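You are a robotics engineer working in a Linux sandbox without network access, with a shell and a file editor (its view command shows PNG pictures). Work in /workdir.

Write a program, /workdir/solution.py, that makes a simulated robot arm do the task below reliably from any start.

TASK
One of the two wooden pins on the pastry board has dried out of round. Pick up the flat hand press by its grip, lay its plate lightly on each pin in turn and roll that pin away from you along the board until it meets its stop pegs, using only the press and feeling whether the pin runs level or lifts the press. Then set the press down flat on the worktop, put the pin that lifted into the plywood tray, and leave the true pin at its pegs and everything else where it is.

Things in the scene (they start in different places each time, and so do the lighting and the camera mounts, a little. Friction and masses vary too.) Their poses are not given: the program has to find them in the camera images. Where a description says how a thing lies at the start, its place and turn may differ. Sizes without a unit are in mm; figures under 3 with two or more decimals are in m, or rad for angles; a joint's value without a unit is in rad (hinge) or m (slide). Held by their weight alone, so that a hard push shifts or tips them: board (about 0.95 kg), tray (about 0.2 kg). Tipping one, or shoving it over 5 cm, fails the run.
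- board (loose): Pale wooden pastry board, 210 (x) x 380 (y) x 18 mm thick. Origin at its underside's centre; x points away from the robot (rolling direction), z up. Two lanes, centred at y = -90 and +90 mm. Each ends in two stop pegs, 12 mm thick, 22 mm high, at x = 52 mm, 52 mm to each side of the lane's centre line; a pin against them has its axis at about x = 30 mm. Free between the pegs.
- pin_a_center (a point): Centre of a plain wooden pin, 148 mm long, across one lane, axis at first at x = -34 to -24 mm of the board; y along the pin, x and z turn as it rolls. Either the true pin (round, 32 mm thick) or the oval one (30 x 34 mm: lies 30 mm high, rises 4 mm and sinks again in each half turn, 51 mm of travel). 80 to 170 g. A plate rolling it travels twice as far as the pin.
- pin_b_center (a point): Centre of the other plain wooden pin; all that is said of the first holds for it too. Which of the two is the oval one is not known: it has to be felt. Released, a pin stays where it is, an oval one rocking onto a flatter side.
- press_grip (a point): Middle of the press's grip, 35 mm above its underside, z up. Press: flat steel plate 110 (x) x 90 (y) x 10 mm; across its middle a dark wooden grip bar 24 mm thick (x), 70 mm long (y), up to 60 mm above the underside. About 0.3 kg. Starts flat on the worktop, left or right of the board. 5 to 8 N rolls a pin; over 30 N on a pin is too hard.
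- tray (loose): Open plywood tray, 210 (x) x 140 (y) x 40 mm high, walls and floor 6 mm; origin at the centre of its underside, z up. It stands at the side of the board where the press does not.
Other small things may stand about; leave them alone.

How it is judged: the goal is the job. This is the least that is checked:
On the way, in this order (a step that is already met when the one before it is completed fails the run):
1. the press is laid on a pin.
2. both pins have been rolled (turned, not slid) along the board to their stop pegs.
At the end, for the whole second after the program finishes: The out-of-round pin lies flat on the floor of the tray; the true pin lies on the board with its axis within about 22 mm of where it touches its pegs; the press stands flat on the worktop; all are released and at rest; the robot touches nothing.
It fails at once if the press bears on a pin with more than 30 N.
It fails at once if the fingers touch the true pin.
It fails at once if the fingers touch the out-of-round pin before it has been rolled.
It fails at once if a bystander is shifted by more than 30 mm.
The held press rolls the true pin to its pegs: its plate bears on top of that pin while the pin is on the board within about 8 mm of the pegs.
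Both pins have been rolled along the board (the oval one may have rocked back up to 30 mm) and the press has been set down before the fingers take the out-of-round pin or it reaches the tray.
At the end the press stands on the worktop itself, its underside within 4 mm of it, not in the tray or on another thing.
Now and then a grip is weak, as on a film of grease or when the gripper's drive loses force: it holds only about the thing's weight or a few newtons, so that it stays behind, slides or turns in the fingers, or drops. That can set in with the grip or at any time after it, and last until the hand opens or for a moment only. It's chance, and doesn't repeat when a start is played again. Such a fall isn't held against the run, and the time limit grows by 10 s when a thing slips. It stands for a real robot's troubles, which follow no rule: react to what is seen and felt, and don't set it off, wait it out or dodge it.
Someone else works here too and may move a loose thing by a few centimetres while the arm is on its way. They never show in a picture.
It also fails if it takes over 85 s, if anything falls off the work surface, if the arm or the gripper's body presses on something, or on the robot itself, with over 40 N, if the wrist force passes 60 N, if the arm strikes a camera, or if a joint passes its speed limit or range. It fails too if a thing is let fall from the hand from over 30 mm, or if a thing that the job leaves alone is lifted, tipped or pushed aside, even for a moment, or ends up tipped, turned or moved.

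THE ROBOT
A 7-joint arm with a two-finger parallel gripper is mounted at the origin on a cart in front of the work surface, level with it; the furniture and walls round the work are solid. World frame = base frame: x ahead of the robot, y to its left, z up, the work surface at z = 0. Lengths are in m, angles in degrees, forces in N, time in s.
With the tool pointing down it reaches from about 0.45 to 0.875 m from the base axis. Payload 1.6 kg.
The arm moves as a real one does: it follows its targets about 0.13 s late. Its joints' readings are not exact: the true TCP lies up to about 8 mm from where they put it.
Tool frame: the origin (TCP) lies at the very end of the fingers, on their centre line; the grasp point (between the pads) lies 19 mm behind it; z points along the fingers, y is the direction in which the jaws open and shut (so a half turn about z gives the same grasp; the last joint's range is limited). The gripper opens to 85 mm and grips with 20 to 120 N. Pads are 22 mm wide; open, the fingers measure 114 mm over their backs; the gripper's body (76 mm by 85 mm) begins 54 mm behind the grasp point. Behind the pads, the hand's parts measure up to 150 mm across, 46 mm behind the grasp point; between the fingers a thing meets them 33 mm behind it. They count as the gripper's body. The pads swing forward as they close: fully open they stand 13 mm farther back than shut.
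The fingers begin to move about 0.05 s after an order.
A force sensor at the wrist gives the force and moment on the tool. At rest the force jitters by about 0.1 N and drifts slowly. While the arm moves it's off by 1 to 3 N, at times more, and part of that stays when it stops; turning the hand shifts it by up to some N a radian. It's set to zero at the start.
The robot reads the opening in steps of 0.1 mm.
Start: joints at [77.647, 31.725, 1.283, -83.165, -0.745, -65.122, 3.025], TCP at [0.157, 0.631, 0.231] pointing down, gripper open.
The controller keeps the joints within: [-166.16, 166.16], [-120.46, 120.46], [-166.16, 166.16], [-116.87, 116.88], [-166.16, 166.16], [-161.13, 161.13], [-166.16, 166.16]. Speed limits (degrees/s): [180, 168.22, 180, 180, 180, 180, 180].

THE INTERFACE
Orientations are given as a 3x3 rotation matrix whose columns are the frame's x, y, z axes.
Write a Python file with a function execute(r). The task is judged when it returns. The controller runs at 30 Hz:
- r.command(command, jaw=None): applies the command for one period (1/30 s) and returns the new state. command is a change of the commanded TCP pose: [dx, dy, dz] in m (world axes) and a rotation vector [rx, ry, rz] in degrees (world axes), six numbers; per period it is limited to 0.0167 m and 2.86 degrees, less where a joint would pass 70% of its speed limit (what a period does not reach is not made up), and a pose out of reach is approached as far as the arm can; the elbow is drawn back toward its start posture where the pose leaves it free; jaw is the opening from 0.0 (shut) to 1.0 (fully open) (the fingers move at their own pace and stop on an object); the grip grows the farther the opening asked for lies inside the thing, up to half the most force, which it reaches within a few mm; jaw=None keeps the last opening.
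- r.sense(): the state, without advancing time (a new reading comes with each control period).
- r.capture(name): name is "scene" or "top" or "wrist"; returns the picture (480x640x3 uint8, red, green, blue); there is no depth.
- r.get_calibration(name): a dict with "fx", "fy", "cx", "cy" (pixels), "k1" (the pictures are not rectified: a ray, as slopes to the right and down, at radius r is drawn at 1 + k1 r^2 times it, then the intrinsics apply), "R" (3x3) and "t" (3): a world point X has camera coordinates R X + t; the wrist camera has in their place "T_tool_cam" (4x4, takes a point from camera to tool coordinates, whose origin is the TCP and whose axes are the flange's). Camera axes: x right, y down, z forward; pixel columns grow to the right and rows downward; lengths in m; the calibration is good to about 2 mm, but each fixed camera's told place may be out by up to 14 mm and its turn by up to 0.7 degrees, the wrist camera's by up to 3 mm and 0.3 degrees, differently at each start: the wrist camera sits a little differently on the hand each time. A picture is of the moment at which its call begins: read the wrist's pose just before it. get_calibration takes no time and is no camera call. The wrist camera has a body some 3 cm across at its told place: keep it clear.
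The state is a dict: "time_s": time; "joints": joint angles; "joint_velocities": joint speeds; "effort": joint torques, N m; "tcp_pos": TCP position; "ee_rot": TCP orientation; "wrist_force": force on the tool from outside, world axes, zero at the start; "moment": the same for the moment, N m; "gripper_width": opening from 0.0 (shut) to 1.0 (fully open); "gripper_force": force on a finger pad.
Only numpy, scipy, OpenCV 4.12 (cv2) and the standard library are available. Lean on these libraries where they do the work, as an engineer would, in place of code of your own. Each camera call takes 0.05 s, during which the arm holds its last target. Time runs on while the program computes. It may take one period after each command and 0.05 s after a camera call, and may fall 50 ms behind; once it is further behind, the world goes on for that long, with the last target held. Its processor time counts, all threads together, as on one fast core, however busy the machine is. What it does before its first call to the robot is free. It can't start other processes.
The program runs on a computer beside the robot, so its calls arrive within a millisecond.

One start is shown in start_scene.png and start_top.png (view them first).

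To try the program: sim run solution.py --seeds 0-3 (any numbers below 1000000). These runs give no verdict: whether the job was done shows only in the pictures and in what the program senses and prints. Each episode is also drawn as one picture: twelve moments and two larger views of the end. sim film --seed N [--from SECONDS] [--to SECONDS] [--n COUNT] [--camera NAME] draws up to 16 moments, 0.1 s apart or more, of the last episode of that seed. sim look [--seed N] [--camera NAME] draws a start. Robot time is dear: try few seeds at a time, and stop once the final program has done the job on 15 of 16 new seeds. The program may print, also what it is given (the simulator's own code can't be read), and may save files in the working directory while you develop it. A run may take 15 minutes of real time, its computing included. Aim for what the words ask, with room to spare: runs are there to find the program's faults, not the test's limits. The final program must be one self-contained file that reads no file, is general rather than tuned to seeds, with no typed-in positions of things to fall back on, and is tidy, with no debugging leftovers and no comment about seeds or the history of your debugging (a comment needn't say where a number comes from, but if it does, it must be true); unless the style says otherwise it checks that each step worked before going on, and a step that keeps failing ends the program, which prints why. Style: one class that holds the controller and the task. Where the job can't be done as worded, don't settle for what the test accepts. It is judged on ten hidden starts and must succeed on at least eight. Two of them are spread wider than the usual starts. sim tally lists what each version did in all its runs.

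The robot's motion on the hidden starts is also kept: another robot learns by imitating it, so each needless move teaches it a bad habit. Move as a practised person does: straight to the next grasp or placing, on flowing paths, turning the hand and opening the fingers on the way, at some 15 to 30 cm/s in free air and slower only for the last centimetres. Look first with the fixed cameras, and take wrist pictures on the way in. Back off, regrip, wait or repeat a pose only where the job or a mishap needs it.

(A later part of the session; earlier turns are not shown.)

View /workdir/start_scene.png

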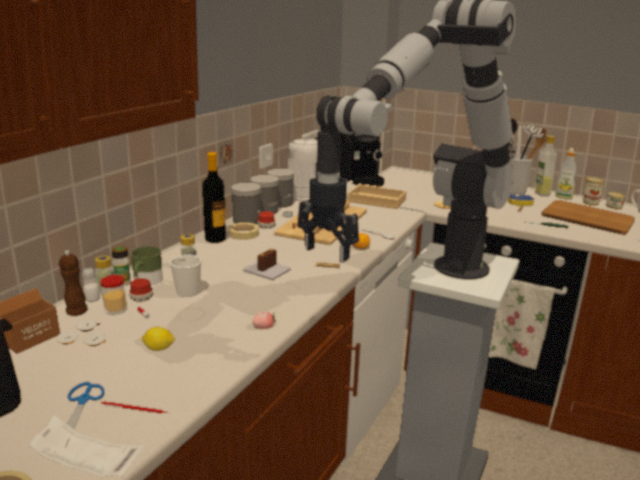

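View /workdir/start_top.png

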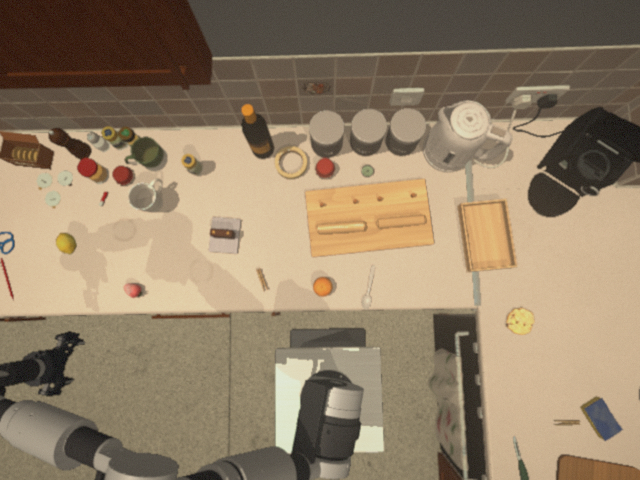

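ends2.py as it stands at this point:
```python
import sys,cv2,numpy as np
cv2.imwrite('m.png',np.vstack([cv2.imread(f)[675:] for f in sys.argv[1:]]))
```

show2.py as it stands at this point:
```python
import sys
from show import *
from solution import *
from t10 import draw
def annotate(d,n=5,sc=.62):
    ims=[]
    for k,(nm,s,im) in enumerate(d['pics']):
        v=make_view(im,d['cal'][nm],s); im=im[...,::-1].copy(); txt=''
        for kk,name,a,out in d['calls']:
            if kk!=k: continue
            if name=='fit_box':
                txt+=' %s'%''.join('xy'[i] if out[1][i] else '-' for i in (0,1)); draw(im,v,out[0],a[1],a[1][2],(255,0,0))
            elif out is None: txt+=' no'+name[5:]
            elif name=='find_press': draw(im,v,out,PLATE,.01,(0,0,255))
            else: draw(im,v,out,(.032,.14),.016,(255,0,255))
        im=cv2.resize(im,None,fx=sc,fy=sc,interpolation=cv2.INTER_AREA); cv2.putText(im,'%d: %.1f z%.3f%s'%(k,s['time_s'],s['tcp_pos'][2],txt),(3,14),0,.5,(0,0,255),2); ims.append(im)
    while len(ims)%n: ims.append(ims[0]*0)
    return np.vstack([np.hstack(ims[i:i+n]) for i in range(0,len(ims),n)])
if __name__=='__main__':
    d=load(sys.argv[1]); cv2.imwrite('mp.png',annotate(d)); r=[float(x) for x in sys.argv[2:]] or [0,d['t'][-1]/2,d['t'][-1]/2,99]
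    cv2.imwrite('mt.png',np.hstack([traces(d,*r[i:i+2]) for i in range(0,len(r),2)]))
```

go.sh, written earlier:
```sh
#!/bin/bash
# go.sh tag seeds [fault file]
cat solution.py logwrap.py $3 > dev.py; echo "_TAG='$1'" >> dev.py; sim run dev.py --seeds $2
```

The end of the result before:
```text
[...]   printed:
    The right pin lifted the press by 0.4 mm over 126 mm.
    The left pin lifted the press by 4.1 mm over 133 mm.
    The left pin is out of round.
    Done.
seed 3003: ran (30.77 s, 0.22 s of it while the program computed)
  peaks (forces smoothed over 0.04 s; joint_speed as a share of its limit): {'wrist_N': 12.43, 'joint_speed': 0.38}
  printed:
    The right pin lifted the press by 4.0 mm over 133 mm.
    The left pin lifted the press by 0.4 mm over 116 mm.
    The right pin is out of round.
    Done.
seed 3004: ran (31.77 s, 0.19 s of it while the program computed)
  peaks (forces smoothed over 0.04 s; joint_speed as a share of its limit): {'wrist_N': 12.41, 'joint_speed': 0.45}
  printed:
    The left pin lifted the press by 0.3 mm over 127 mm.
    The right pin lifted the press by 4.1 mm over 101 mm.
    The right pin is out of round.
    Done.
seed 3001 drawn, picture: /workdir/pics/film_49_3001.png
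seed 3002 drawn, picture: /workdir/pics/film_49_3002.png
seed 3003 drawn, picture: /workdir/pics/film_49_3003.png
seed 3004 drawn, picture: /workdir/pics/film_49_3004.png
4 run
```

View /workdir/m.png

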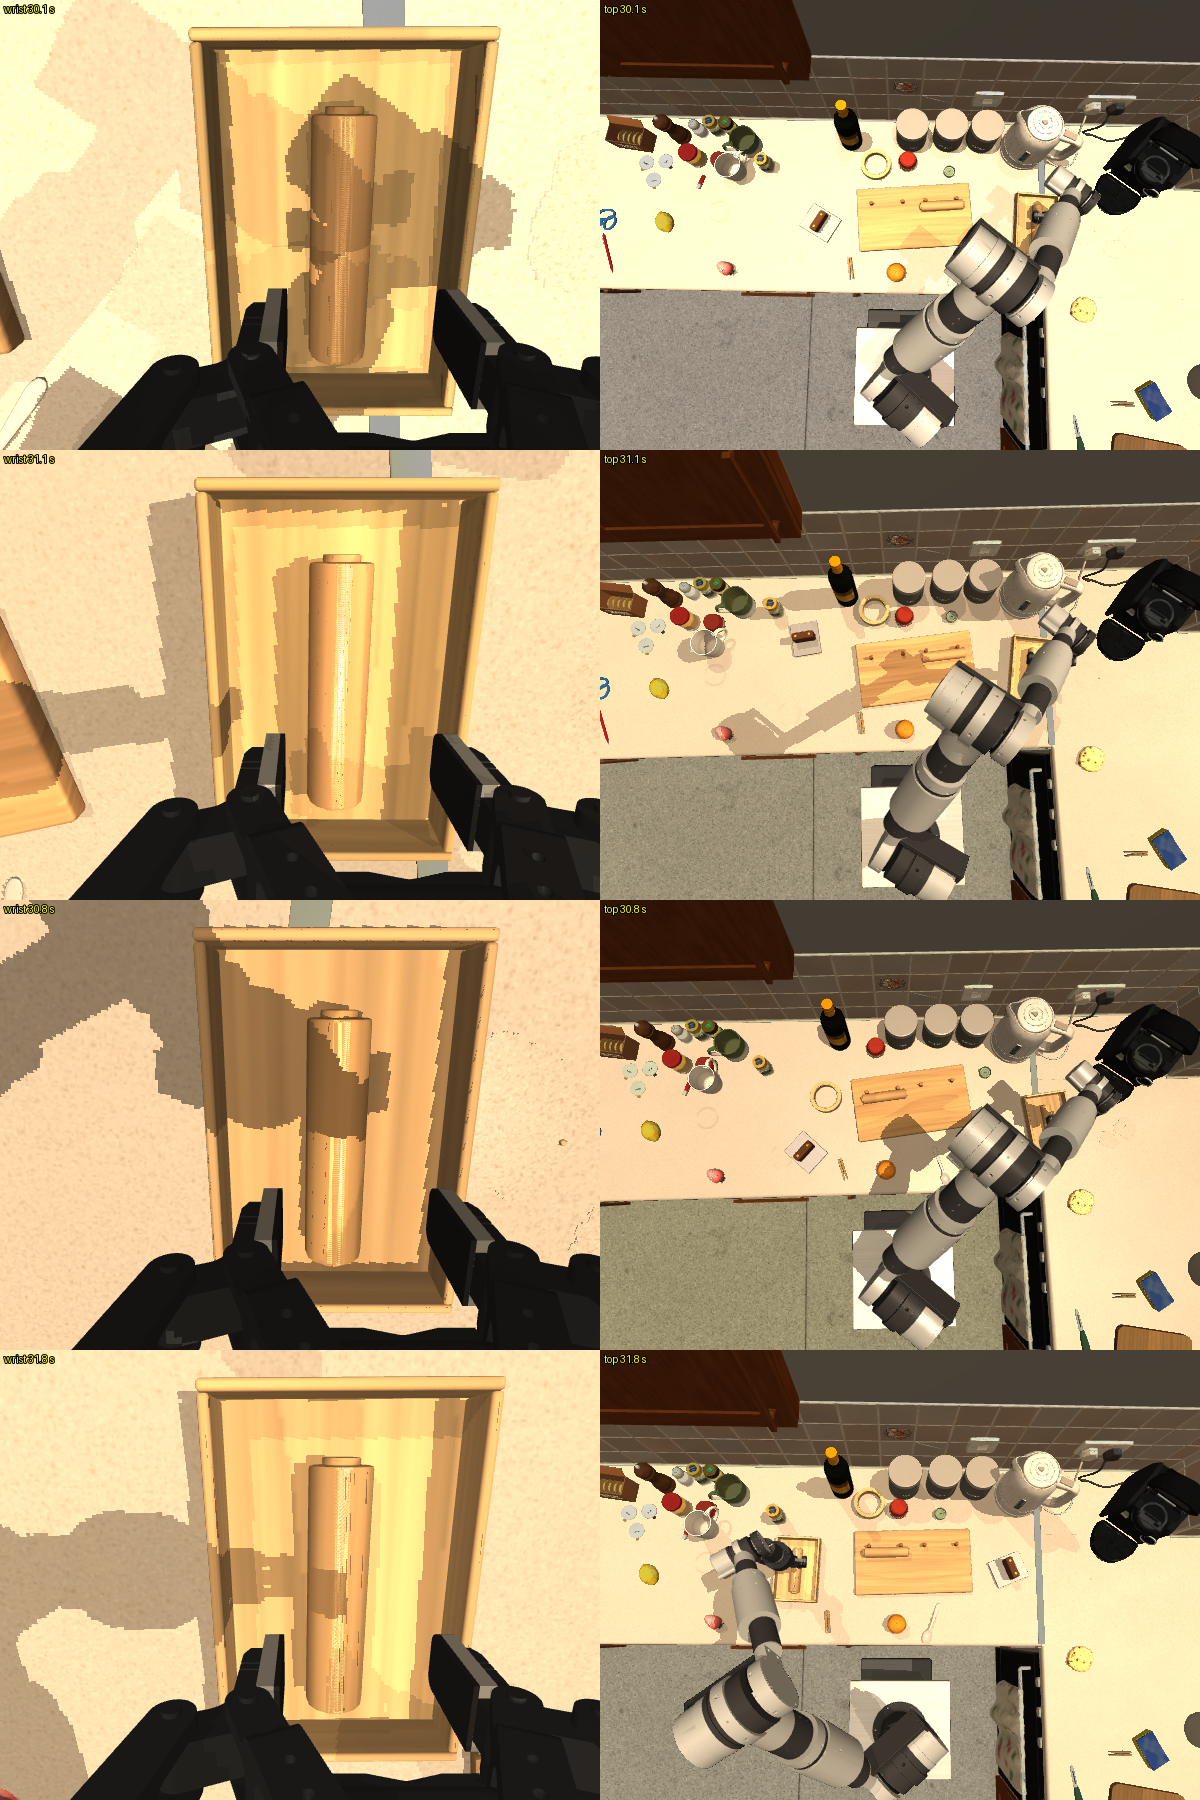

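```bash
cd /workdir && sim film --seed 3004 --from 18 --to 19.8 --n 16 --camera wrist
```

```text
picture: /workdir/pics/part_2_3004.png
```

View /workdir/pics/part_2_3004.png

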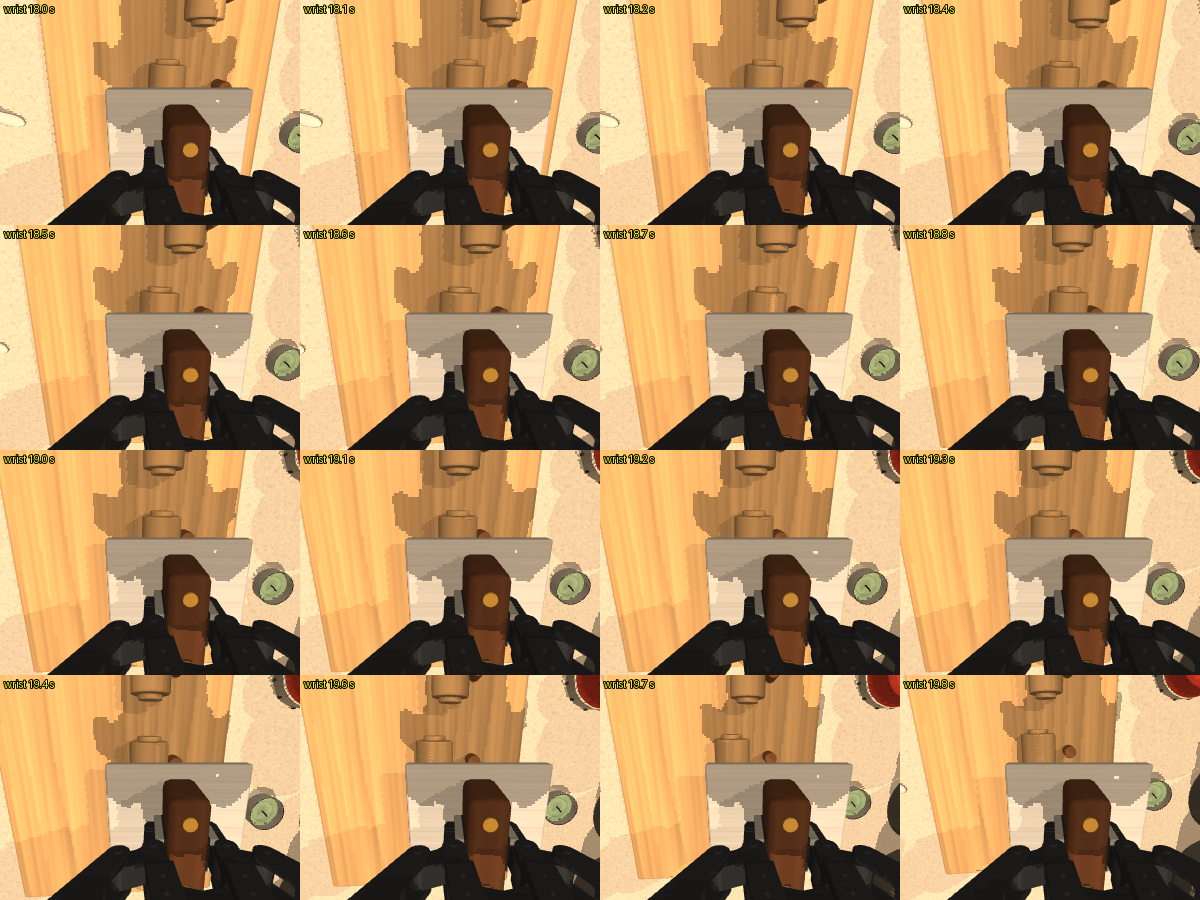

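```bash
cd /workdir && sim run solution.py --seeds 3005-3008 | tee out.txt && python3 ends2.py $(grep -o '/workdir/pics/.*png' out.txt)
```

View /workdir/m.png

```text
seed 3005: ran (31.79 s, 0.24 s of it while the program computed)
  peaks (forces smoothed over 0.04 s; joint_speed as a share of its limit): {'wrist_N': 17.09, 'joint_speed': 0.44}; upsets: ['press was moved 35 mm at 3.9 s']
  printed:
    The left pin lifted the press by 0.2 mm over 121 mm.
    The right pin lifted the press by 4.0 mm over 104 mm.
    The right pin is out of round.
    Done.
seed 3006: ran (30.52 s, 0.21 s of it while the program computed)
  peaks (forces smoothed over 0.04 s; joint_speed as a share of its limit): {'wrist_N': 18.93, 'joint_speed': 0.29}; upsets: ['press was moved 27 mm at 1.7 s']
  printed:
    The right pin lifted the press by 4.1 mm over 104 mm.
    The left pin lifted the press by 0.5 mm over 133 mm.
    The right pin is out of round.
    Done.
seed 3007: ran (43.97 s, 0.22 s of it while the program computed)
  peaks (forces smoothed over 0.04 s; joint_speed as a share of its limit): {'wrist_N': 13.02, 'joint_speed': 0.36}; upsets: ['press was moved 22 mm at 4.6 s']
  printed:
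    9.4 s: the grip on the press has gone weak; trying again.
    The left pin lifted the press by 0.5 mm over 125 mm.
    The right pin lifted the press by 4.0 mm over 112 mm.
    The right pin is out of round.
    Done.
seed 3008: ran (29.97 s, 0.23 s of it while the program computed)
  peaks (forces smoothed over 0.04 s; joint_speed as a share of its limit): {'wrist_N': 24.02, 'joint_speed': 0.28}; upsets: ['press was moved 26 mm at 1.8 s']
  printed:
    The right pin lifted the press by 0.4 mm over 117 mm.
    The left pin lifted the press by 4.0 mm over 111 mm.
    The left pin is out of round.
    Done.
seed 3005 drawn, picture: /workdir/pics/film_53_3005.png
seed 3006 drawn, picture: /workdir/pics/film_53_3006.png
seed 3007 drawn, picture: /workdir/pics/film_53_3007.png
seed 3008 drawn, picture: /workdir/pics/film_53_3008.png
4 run
```

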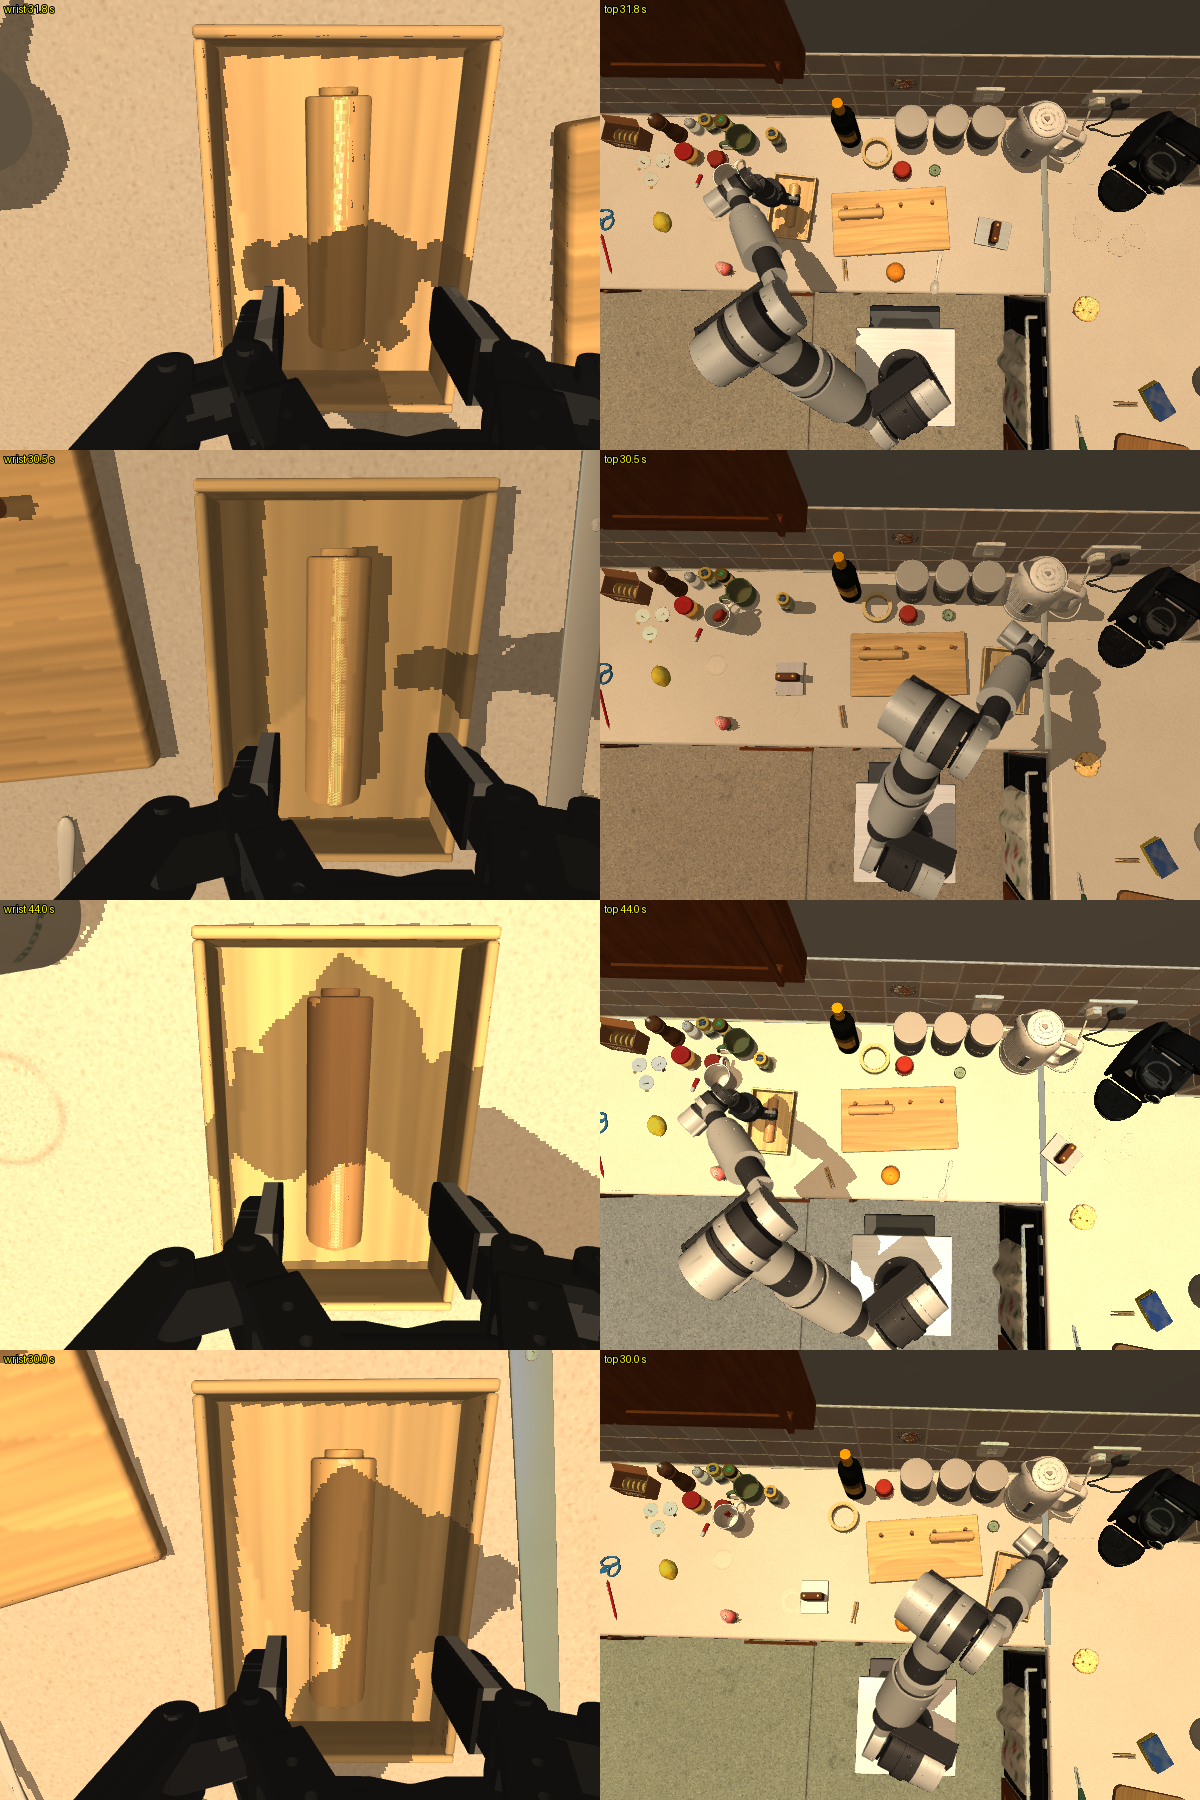

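```bash
cd /workdir && ./go.sh p 3008 fF.py | tee out.txt; f=$(grep -o 'data/p_[0-9]*.pkl' out.txt); python3 show2.py $f 2 16 16 30
```

View /workdir/mt.png

```text
seed 3008: ran (30.17 s, 0.22 s of it while the program computed)
  peaks (forces smoothed over 0.04 s; joint_speed as a share of its limit): {'wrist_N': 15.38, 'joint_speed': 0.28}; upsets: ['press was moved 26 mm at 1.8 s']
  printed:
    The right pin lifted the press by 0.4 mm over 117 mm.
    The left pin lifted the press by 4.0 mm over 115 mm.
    The left pin is out of round.
    Done.
    LOG data/p_858576.pkl end 28.8
seed 3008 drawn, picture: /workdir/pics/film_54_3008.png
1 run
```

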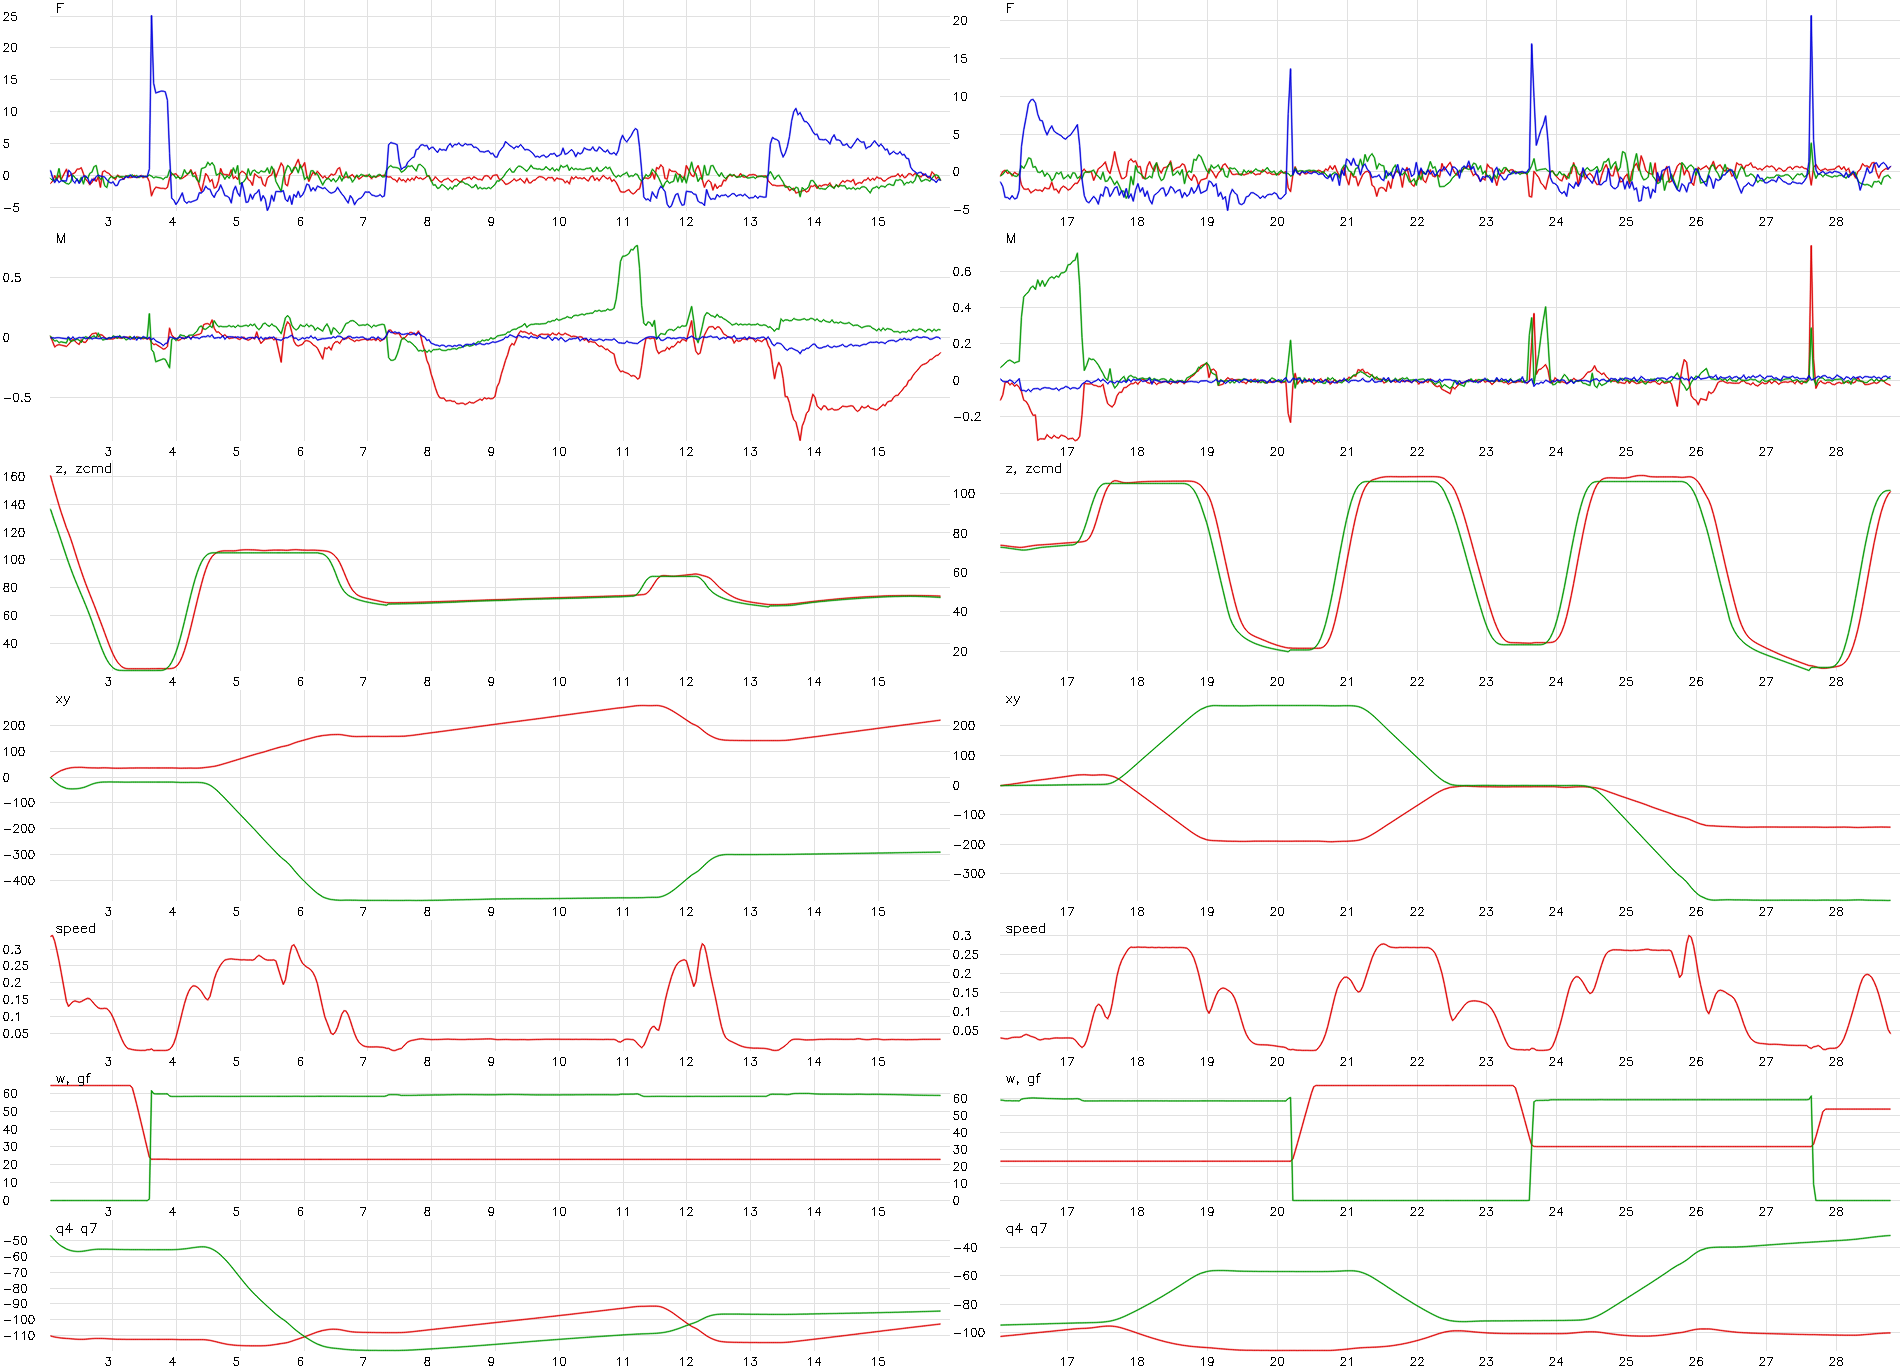

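```bash
cd /workdir && sim run solution.py --seeds 3009-3012 | tee out.txt && python3 ends2.py $(grep -o '/workdir/pics/.*png' out.txt)
```

View /workdir/m.png

```text
seed 3009: ran (32.37 s, 0.22 s of it while the program computed)
  peaks (forces smoothed over 0.04 s; joint_speed as a share of its limit): {'wrist_N': 11.85, 'joint_speed': 0.39}; upsets: ['press was moved 21 mm at 3.8 s']
  printed:
    The left pin lifted the press by 0.3 mm over 129 mm.
    The right pin lifted the press by 4.0 mm over 120 mm.
    The right pin is out of round.
    Done.
seed 3010: ran (31.9 s, 0.18 s of it while the program computed)
  peaks (forces smoothed over 0.04 s; joint_speed as a share of its limit): {'wrist_N': 12.42, 'joint_speed': 0.49}; upsets: ['press was moved 18 mm at 3.7 s']
  printed:
    The left pin lifted the press by 0.3 mm over 123 mm.
    The right pin lifted the press by 4.0 mm over 107 mm.
    The right pin is out of round.
    Done.
seed 3011: ran (31.36 s, 0.21 s of it while the program computed)
  peaks (forces smoothed over 0.04 s; joint_speed as a share of its limit): {'wrist_N': 12.37, 'joint_speed': 0.33}; upsets: ['press was moved 27 mm at 1.4 s']
  printed:
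    The right pin lifted the press by 0.4 mm over 112 mm.
    The left pin lifted the press by 4.0 mm over 117 mm.
    The left pin is out of round.
    Done.
seed 3012: ran (32.49 s, 0.23 s of it while the program computed)
  peaks (forces smoothed over 0.04 s; joint_speed as a share of its limit): {'wrist_N': 13.5, 'joint_speed': 0.29}
  printed:
    The right pin lifted the press by 4.1 mm over 103 mm.
    The left pin lifted the press by 0.4 mm over 119 mm.
    The right pin is out of round.
    23.9 s: the grip on the pin has gone weak; trying again.
    Done.
seed 3009 drawn, picture: /workdir/pics/film_58_3009.png
seed 3010 drawn, picture: /workdir/pics/film_58_3010.png
seed 3011 drawn, picture: /workdir/pics/film_58_3011.png
seed 3012 drawn, picture: /workdir/pics/film_58_3012.png
4 run
```

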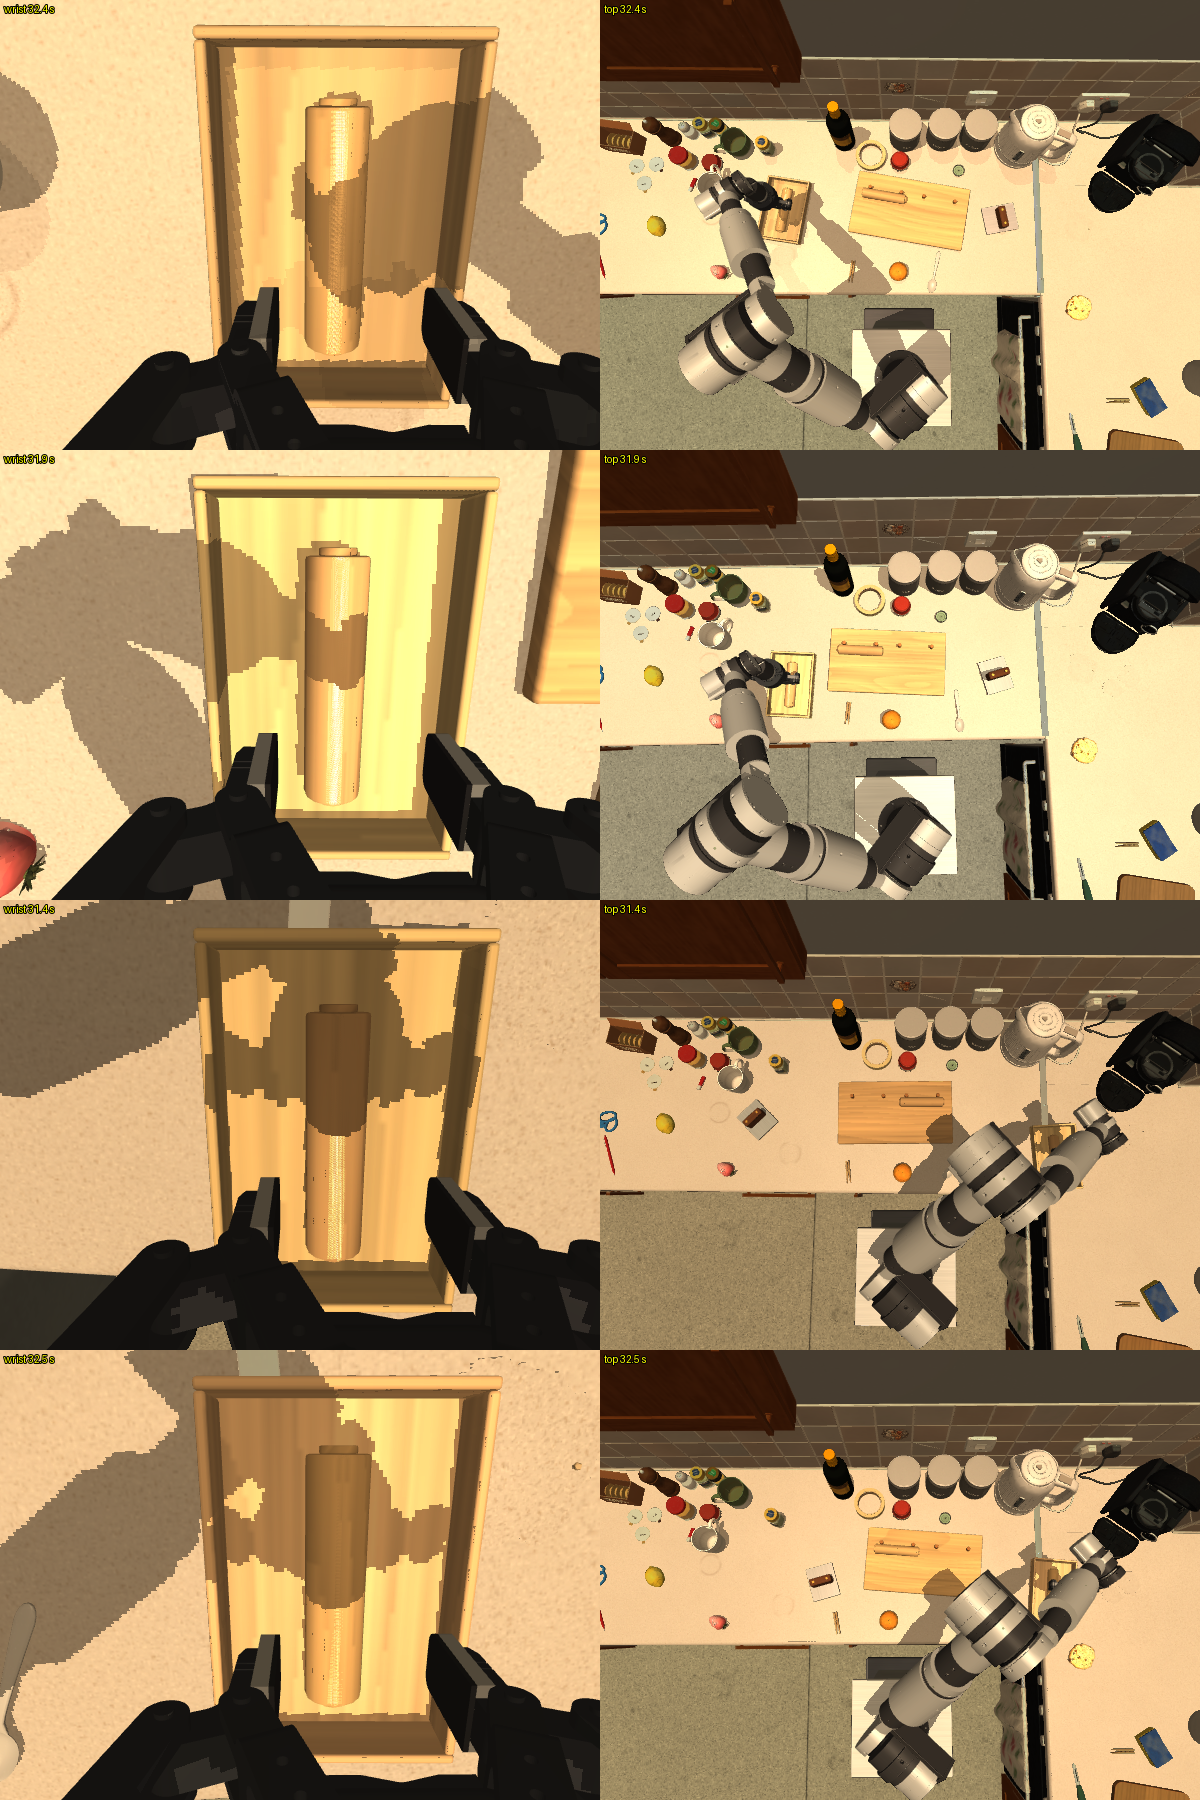

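```bash
cd /workdir && sim run solution.py --seeds 3013-3016 | tee out.txt && python3 ends2.py $(grep -o '/workdir/pics/.*png' out.txt); md5sum solution.py; sim tally
```

View /workdir/m.png

```text
seed 3013: ran (30.73 s, 0.22 s of it while the program computed)
  peaks (forces smoothed over 0.04 s; joint_speed as a share of its limit): {'wrist_N': 18.32, 'joint_speed': 0.59}
  printed:
    The right pin lifted the press by 4.1 mm over 115 mm.
    The left pin lifted the press by 0.3 mm over 126 mm.
    The right pin is out of round.
    Done.
seed 3014: ran (36.77 s, 0.2 s of it while the program computed)
  peaks (forces smoothed over 0.04 s; joint_speed as a share of its limit): {'wrist_N': 13.61, 'joint_speed': 0.24}; upsets: ['press was moved 22 mm at 3.8 s']
  printed:
    The left pin lifted the press by 4.0 mm over 130 mm.
    The right pin lifted the press by 0.4 mm over 120 mm.
    The left pin is out of round.
    27.6 s: the grip on the pin has gone weak; trying again.
    Done.
seed 3015: ran (35.99 s, 0.19 s of it while the program computed)
  peaks (forces smoothed over 0.04 s; joint_speed as a share of its limit): {'wrist_N': 15.91, 'joint_speed': 0.37}; upsets: ['press was moved 17 mm at 3.6 s']
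  printed:
    The left pin lifted the press by 1.3 mm over 133 mm.
    The right pin lifted the press by 4.0 mm over 128 mm.
    The right pin is out of round.
    27.0 s: the grip on the pin has gone weak; trying again.
    Done.
seed 3016: ran (30.92 s, 0.21 s of it while the program computed)
  peaks (forces smoothed over 0.04 s; joint_speed as a share of its limit): {'wrist_N': 13.41, 'joint_speed': 0.39}; upsets: ['press was moved 30 mm at 2.3 s']
  printed:
    The right pin lifted the press by 0.5 mm over 122 mm.
    The left pin lifted the press by 4.2 mm over 113 mm.
    The left pin is out of round.
    Done.
seed 3013 drawn, picture: /workdir/pics/film_62_3013.png
seed 3014 drawn, picture: /workdir/pics/film_62_3014.png
seed 3015 drawn, picture: /workdir/pics/film_62_3015.png
seed 3016 drawn, picture: /workdir/pics/film_62_3016.png
4 run
15401344dbf45360450e0e72926b8b9b  solution.py
versions 1-8: 18 runs
version 9, dev.py: 3 runs, on seeds 7-8,14; peak wrist force 65 N, highest fall 65 mm, largest shift of a thing to be left alone 1 mm
version 10, dev.py: 4 runs, on seeds 8,100-102; peak wrist force 18 N, highest fall 0 mm, largest shift of a thing to be left alone 0 mm
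version 11, dev.py: 2 runs, on seeds 9-10; peak wrist force 11 N, highest fall 3 mm, largest shift of a thing to be left alone 0 mm
version 12, dev.py: 2 runs, on seeds 9-10; peak wrist force 19 N, highest fall 0 mm, largest shift of a thing to be left alone 0 mm
version 13, dev.py: 1 runs, on seeds 9; peak wrist force 14 N, highest fall 0 mm, largest shift of a thing to be left alone 0 mm
version 14, solution.py: 8 runs, on seeds 2001-2008; peak wrist force 17 N, highest fall 0 mm, largest shift of a thing to be left alone 0 mm
version 15, dev.py: 2 runs, on seeds 2007-2008; peak wrist force 7 N, highest fall 0 mm, largest shift of a thing to be left alone 0 mm
version 16, dev.py: 2 runs, on seeds 2007-2008; peak wrist force 13 N, highest fall 0 mm, largest shift of a thing to be left alone 0 mm
version 17, dev.py: 1 runs, on seeds 2007; peak wrist force 10 N, highest fall 0 mm, largest shift of a thing to be left alone 0 mm
version 18, dev.py: 2 runs, on seeds 8,2008; peak wrist force 12 N, highest fall 0 mm, largest shift of a thing to be left alone 0 mm
version 19, solution.py as it stands: 16 runs, on seeds 3001-3016; peak wrist force 24 N, highest fall 0 mm, largest shift of a thing to be left alone 0 mm
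version 20, dev.py: 1 runs, on seeds 3008; peak wrist force 15 N, highest fall 0 mm, largest shift of a thing to be left alone 0 mm
```

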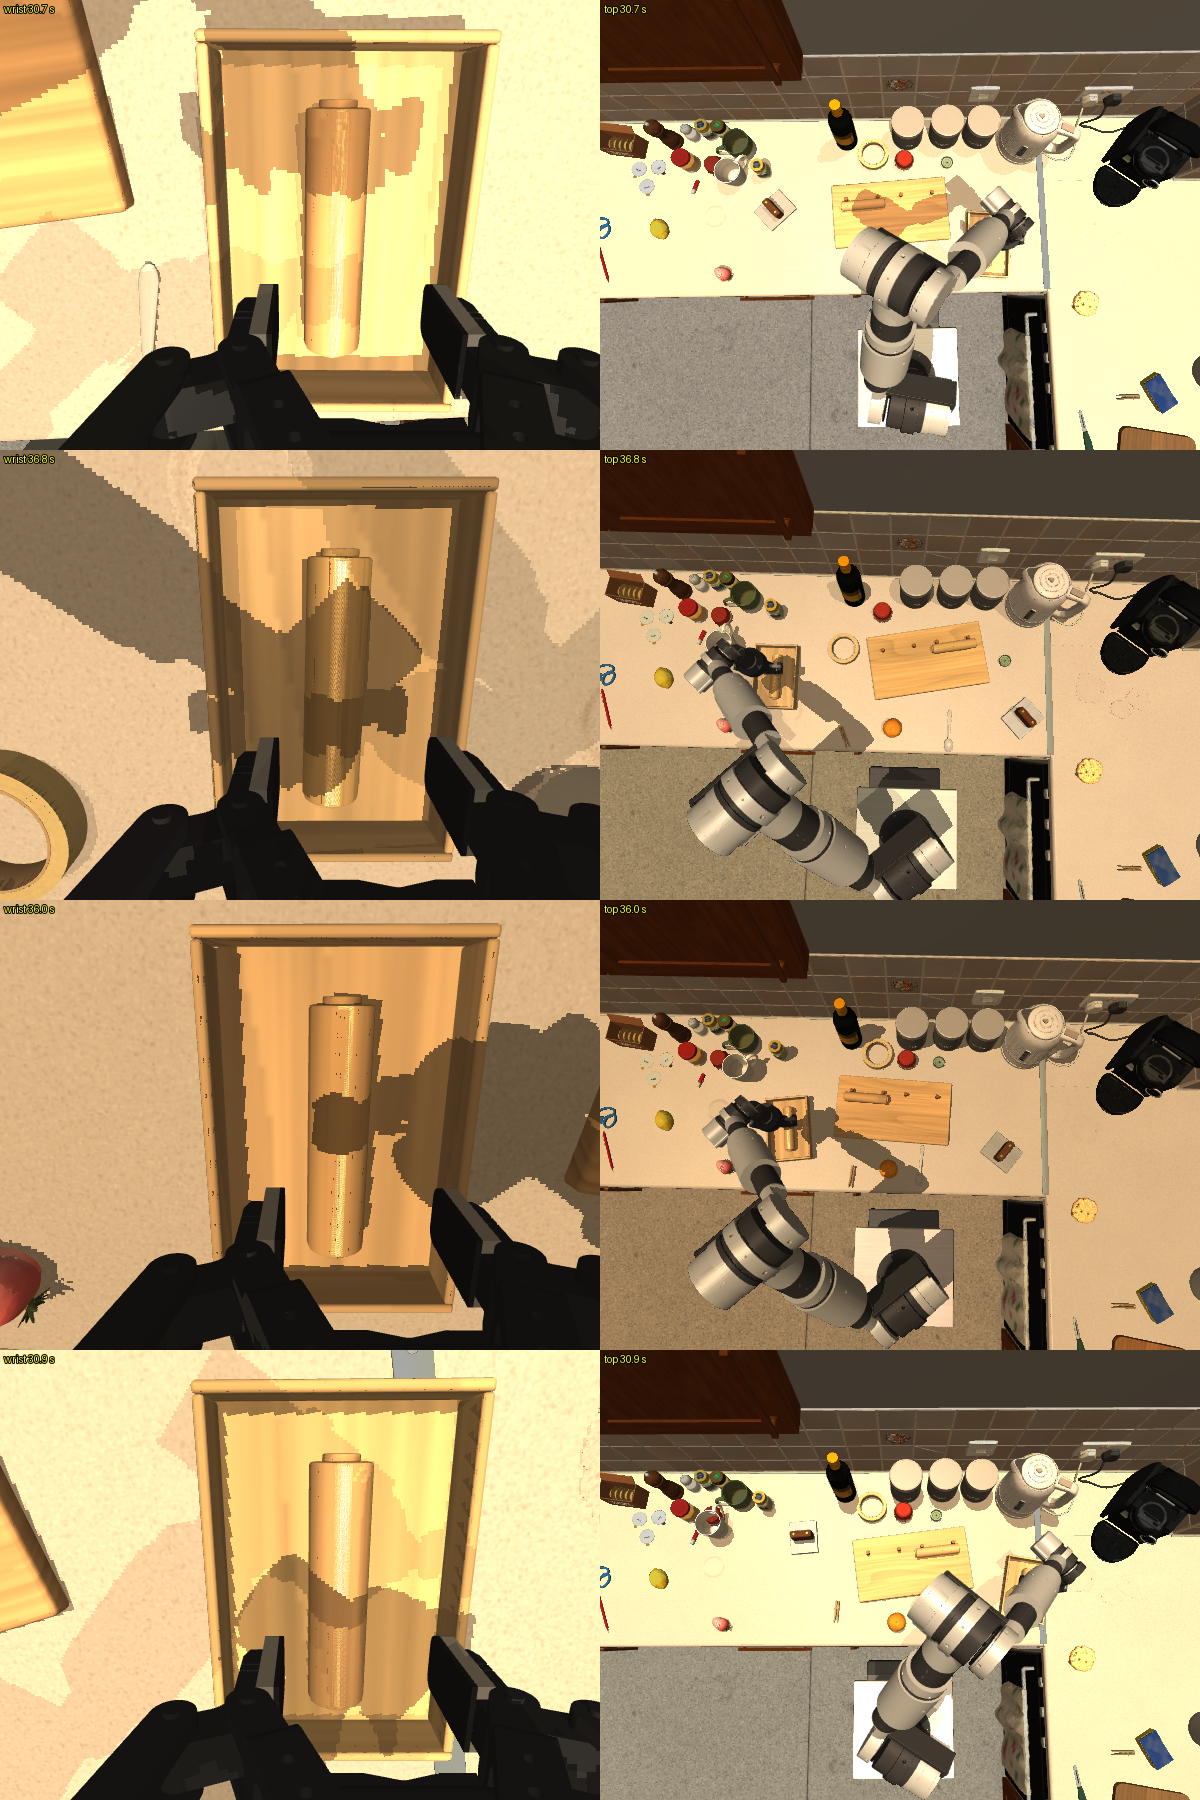

